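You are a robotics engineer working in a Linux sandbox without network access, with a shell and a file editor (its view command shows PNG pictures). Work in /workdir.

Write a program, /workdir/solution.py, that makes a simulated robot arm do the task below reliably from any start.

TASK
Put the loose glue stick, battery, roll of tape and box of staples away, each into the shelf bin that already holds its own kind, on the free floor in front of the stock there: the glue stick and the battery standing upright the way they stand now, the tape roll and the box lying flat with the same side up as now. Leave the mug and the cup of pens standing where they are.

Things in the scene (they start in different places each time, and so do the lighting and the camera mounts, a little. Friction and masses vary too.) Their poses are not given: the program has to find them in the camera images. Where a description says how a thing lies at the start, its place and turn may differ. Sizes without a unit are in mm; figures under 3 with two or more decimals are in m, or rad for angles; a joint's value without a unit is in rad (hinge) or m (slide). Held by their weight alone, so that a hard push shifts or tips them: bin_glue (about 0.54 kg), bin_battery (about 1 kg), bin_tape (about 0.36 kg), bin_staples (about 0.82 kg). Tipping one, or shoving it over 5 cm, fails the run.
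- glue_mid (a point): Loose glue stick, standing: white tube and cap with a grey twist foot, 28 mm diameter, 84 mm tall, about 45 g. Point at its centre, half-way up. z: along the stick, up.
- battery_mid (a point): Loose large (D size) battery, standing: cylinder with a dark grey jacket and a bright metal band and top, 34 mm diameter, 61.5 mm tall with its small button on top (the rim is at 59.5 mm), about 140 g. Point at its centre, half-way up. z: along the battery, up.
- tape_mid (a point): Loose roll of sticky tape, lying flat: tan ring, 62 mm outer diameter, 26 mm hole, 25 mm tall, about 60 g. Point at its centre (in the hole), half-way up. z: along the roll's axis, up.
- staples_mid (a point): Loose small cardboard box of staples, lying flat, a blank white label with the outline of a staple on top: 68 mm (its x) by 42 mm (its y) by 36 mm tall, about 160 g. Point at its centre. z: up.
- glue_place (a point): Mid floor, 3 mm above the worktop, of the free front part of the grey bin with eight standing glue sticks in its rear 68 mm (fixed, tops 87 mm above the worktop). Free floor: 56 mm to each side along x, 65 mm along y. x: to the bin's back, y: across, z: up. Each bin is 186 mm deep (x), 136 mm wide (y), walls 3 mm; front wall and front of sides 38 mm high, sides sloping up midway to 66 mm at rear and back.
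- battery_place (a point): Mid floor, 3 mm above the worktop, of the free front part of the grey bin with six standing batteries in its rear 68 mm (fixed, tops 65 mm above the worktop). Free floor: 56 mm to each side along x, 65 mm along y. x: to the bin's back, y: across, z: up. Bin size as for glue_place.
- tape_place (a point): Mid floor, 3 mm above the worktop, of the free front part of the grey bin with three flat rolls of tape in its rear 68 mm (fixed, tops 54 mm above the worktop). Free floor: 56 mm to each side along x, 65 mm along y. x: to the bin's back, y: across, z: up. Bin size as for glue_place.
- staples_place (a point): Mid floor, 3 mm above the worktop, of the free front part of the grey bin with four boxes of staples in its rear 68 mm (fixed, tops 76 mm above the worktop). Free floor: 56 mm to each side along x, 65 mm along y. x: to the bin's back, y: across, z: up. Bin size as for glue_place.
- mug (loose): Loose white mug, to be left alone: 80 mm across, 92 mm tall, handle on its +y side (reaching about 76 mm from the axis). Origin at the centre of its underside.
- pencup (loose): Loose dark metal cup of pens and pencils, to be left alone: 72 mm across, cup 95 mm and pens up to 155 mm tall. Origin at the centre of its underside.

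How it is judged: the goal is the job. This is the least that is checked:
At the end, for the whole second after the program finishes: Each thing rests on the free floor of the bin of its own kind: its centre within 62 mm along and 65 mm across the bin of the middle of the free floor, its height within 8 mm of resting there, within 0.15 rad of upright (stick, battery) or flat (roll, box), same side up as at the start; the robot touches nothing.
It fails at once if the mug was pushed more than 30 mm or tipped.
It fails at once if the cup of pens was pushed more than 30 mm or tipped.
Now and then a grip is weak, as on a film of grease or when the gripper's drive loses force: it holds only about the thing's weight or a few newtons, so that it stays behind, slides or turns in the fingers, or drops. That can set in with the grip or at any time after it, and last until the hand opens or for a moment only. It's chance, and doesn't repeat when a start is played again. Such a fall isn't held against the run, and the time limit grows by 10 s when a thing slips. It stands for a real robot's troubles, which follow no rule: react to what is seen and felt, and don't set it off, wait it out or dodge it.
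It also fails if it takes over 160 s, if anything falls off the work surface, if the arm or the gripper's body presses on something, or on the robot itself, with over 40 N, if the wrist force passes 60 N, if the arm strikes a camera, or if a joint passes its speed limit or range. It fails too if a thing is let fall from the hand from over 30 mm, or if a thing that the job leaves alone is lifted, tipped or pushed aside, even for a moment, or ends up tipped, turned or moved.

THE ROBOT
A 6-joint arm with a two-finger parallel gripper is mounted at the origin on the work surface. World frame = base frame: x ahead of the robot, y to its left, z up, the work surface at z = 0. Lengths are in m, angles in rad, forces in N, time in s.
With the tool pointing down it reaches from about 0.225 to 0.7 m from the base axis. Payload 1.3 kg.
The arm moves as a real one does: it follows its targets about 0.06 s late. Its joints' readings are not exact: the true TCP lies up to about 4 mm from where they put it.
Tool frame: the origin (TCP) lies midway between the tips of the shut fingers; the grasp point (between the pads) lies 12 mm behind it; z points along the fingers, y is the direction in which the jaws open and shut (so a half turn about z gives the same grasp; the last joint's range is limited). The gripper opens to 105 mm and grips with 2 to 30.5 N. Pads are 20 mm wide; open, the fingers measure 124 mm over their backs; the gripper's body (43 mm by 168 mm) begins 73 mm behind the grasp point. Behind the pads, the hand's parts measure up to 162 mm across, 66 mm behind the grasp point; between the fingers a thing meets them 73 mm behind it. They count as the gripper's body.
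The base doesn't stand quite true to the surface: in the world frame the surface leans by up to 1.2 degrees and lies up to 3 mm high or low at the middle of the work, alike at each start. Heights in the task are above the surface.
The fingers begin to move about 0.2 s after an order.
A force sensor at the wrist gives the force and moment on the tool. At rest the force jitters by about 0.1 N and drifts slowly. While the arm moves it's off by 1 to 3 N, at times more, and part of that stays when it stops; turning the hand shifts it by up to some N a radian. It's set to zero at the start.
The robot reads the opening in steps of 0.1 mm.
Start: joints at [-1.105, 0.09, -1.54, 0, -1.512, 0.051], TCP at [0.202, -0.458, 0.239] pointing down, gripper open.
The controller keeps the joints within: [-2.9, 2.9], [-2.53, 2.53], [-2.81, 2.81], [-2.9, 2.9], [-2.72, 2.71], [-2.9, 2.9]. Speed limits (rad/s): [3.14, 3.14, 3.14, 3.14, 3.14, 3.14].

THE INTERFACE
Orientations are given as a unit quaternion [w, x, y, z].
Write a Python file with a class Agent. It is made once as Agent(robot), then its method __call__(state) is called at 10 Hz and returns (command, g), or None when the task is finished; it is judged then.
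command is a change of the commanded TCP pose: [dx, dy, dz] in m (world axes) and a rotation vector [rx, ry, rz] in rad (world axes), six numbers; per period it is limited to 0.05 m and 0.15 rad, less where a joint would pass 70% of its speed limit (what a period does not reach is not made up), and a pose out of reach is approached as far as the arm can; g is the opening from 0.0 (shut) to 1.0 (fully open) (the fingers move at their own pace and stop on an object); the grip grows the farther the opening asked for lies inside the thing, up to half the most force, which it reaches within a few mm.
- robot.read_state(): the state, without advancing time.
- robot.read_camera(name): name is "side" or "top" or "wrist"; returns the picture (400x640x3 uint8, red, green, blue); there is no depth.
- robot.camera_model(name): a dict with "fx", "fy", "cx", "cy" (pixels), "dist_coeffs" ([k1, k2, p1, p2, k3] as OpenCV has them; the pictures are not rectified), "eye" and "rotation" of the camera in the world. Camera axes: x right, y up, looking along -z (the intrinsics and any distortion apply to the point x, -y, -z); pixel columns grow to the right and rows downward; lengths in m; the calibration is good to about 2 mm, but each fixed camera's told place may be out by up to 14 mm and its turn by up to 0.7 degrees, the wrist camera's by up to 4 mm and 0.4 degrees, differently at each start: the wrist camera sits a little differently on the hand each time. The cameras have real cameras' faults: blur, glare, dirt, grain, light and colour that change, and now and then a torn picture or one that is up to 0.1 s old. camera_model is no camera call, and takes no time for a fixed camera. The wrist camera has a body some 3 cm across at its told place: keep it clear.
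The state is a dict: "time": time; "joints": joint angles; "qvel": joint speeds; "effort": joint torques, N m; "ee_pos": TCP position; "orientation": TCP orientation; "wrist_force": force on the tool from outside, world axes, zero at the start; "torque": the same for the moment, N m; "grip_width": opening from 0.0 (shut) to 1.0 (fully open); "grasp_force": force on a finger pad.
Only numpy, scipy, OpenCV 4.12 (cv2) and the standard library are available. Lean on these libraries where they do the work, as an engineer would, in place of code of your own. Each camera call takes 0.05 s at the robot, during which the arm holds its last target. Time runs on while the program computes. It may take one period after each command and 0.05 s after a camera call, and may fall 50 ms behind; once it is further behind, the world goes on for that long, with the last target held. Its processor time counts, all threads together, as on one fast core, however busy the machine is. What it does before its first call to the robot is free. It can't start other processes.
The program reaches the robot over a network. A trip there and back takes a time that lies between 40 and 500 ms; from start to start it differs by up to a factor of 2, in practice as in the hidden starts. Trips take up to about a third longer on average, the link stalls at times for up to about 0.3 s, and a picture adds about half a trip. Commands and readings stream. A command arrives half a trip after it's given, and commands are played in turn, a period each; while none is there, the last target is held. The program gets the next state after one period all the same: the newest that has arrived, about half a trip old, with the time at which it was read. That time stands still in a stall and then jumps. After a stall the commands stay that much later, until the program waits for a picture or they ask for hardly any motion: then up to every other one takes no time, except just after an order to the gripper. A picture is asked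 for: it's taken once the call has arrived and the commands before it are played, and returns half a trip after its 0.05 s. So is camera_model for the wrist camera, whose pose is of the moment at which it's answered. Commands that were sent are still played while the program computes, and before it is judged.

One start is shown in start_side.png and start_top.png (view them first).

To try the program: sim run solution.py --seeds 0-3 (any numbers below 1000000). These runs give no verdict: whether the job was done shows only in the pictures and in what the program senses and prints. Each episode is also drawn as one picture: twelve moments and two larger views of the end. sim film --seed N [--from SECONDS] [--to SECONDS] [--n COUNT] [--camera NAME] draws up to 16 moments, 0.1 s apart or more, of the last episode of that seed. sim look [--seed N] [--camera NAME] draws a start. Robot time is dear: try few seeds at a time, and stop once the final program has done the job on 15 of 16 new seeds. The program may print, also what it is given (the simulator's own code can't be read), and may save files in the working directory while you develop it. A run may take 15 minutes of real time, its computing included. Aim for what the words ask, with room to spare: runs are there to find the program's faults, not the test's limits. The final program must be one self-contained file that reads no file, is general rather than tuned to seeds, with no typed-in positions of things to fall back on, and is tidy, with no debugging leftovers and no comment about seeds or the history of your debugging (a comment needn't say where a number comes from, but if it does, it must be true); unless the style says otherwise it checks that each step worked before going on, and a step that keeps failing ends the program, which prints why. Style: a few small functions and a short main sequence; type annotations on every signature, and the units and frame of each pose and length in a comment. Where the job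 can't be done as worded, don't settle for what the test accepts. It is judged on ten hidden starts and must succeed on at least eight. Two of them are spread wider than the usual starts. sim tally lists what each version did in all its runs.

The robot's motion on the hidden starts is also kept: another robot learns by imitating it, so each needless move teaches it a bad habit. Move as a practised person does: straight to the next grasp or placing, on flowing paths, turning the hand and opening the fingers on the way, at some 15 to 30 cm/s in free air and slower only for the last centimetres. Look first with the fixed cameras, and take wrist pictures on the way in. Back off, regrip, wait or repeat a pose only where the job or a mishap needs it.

View /workdir/start_side.png

View /workdir/start_top.png

```bash
cd /workdir; ls -la; sim --help; sim run --help; sim look --help; sim film --help; nproc; python3 -V
```

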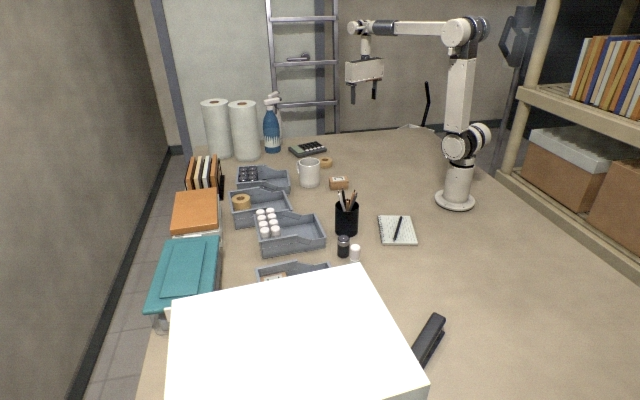

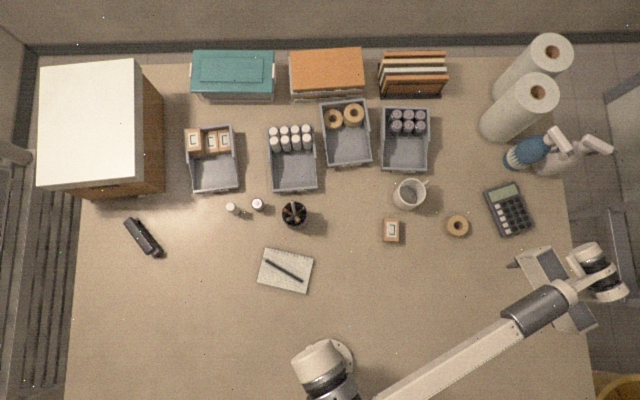

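```text
total 756
drwxr-xr-x  3 agent agent   4096 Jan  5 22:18 .
drwxr-xr-x 23 root  root    4096 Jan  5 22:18 ..
drwxr-xr-x  2 agent agent   4096 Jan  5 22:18 pics
-rw-r--r--  1 agent agent 356444 Jan  1  1970 start_side.png
-rw-r--r--  1 agent agent 399832 Jan  1  1970 start_top.png
usage: sim [-h] {run,look,film,tally} ...

positional arguments:
  {run,look,film,tally}

options:
  -h, --help            show this help message and exit
usage: sim run [-h] [--seeds SEEDS] [--film] program

positional arguments:
  program

options:
  -h, --help     show this help message and exit
  --seeds SEEDS
  --film
usage: sim look [-h] [--seed SEED] [--camera CAMERA]

options:
  -h, --help       show this help message and exit
  --seed SEED
  --camera CAMERA
usage: sim film [-h] [--seed SEED] [--from START] [--to STOP] [--n N]
                [--camera CAMERA]

options:
  -h, --help       show this help message and exit
  --seed SEED
  --from START
  --to STOP
  --n N
  --camera CAMERA
4
Python 3.13.15
```

```bash
cd /workdir; mkdir -p data; cat > probe.py <<'E'
import numpy as np, cv2, pickle, os, glob
class Agent:
    def __init__(s, robot): s.r=robot
    def __call__(s, st):
        d={'st':st}
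        for n in ('top','side','wrist'):
            t=s.r.read_state()['time']
            d[n]=[s.r.read_camera(n) for _ in range(2 if n!='wrist' else 1)]; d[n+'_m']=s.r.camera_model(n)
            print(n,t,s.r.read_state()['time'])
        k=len(glob.glob('/workdir/data/p*.pkl'))
        pickle.dump(d,open(f'/workdir/data/p{k:02d}_{os.getpid()}.pkl','wb'))
        print(k, st, d['top_m'],d['side_m'],d['wrist_m'])
        return None
E
time sim run probe.py --seeds 0-1; ls data pics; sim look --seed 2 --camera top; sim tally
```

```text
seed 0: ran (2.58 s)
  peaks (forces smoothed over 0.04 s; joint_speed as a share of its limit): {'wrist_N': 0.01, 'joint_speed': 0.0}
  printed:
    top 0.0 0.3917
    side 0.3917 0.85
    wrist 0.85 1.225
    1 {'time': 0.0, 'joints': array([-1.10550794e+00,  9.09396054e-02, -1.53980986e+00,  1.14497526e-04,
           -1.51149790e+00,  5.04896850e-02]), 'qvel': array([ 7.04964333e-04, -2.74897013e-04, -7.79259682e-04, -4.34418896e-04,
           -1.36282751e-04,  9.01106656e-05]), 'effort': array([  0.09403558, -11.62865802,  10.17626511,  -0.37643749,
            -0.01714878,   0.02083615]), 'ee_pos': array([ 0.20152564, -0.4575625 ,  0.23817546]), 'orientation': array([-2.14164048e-04,  8.37555762e-01, -5.46351750e-01, -2.54089684e-04]), 'wrist_force': array([0., 0., 0.]), 'torque': array([-8.42043260e-05, -1.18478177e-03,  7.16686813e-04]), 'grasp_force': 0.0, 'grip_width': 0.9994860079954312} {'fx': 391.81, 'fy': 391.29, 'cx': 319.48, 'cy': 198.18, 'dist_coeffs': array([-0.05131,  0.06301, -0.00028,  0.00131, -0.0217 ]), 'eye': array([0.2598037 , 0.02539507, 1.18355412]), 'rotation': array([-0.69964888, -0.06330724,  0.06984868,  0.70824064])} {'fx': 362.40000000000003, 'fy': 361.93333333333334, 'cx': 322.30833333333334, 'cy': 199.475, 'dist_coeffs': array([-5.412e-02,  6.110e-02, -9.800e-04, -9.000e-05, -2.060e-02]), 'eye': array([0.69734781, 0.97182856, 0.63696445]), 'rotation': array([0.08820721, 0.06406205, 0.48979799,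 0.86499333])} {'fx': 356.8666666666667, 'fy': 357.33333333333337, 'cx': 319.5, 'cy': 199.5, 'dist_coeffs': array([-0.09101,  0.055  ,  0.     ,  0.     ,  0.     ]), 'eye': array([ 0.22496312, -0.52060099,  0.38351288]), 'rotation': array([-0.2039023 ,  0.02619824, -0.12523983,  0.97059389])}
seed 1: ran (2.27 s)
  peaks (forces smoothed over 0.04 s; joint_speed as a share of its limit): {'wrist_N': 0.01, 'joint_speed': 0.0}
  printed:
    top 0.0 0.3167
    side 0.3167 0.6667
    wrist 0.6667 0.925
    0 {'time': 0.0, 'joints': array([-1.10550306e+00,  9.09440836e-02, -1.53981667e+00,  1.09633625e-04,
           -1.51149652e+00,  5.05026099e-02]), 'qvel': array([-5.41840789e-05,  2.60249673e-04, -6.17346413e-04, -2.32171652e-05,
            1.97619031e-03,  1.04798163e-03]), 'effort': array([  0.10533759, -11.69700118,  10.2020602 ,  -0.36869755,
             0.04044372,   0.04852297]), 'ee_pos': array([ 0.2015259 , -0.45756065,  0.2381702 ]), 'orientation': array([-2.14558949e-04,  8.37553644e-01, -5.46354995e-01, -2.59596088e-04]), 'wrist_force': array([0., 0., 0.]), 'torque': array([0.01373229, 0.00915433, 0.00517448]), 'grasp_force': 0.0, 'grip_width': 0.9994860079954312} {'fx': 391.81, 'fy': 391.29, 'cx': 319.48, 'cy': 198.18, 'dist_coeffs': array([-0.05131,  0.06301, -0.00028,  0.00131, -0.0217 ]), 'eye': array([0.23243189, 0.03908992, 1.19821941]), 'rotation': array([-0.68863229, -0.0708536 ,  0.06853592,  0.71837884])} {'fx': 362.40000000000003, 'fy': 361.93333333333334, 'cx': 322.30833333333334, 'cy': 199.475, 'dist_coeffs': array([-5.412e-02,  6.110e-02, -9.800e-04, -9.000e-05, -2.060e-02]), 'eye': array([0.69716737, 0.9854328 , 0.65225006]), 'rotation': array([0.11109042, 0.05327255, 0.48885995, 0.86361849])} {'fx': 356.8666666666667, 'fy': 357.33333333333337, 'cx': 319.5, 'cy': 199.5, 'dist_coeffs': array([-0.09101,  0.055  ,  0.     ,  0.     ,  0.     ]), 'eye': array([ 0.22496074, -0.52060177,  0.3835175 ]), 'rotation': array([-0.20390226,  0.0261982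 , -0.12523989,  0.97059389])}
2 run
data:
p00_862.pkl
p01_861.pkl

pics:
picture: /workdir/pics/look_1.png
version 1, probe.py: 2 runs, on seeds 0-1; peak wrist force 0 N, highest fall 0 mm, largest shift of a thing to be left alone 0 mm
The program as it stands hasn't run.

real	0m3.438s
user	0m0.019s
sys	0m0.004s
```

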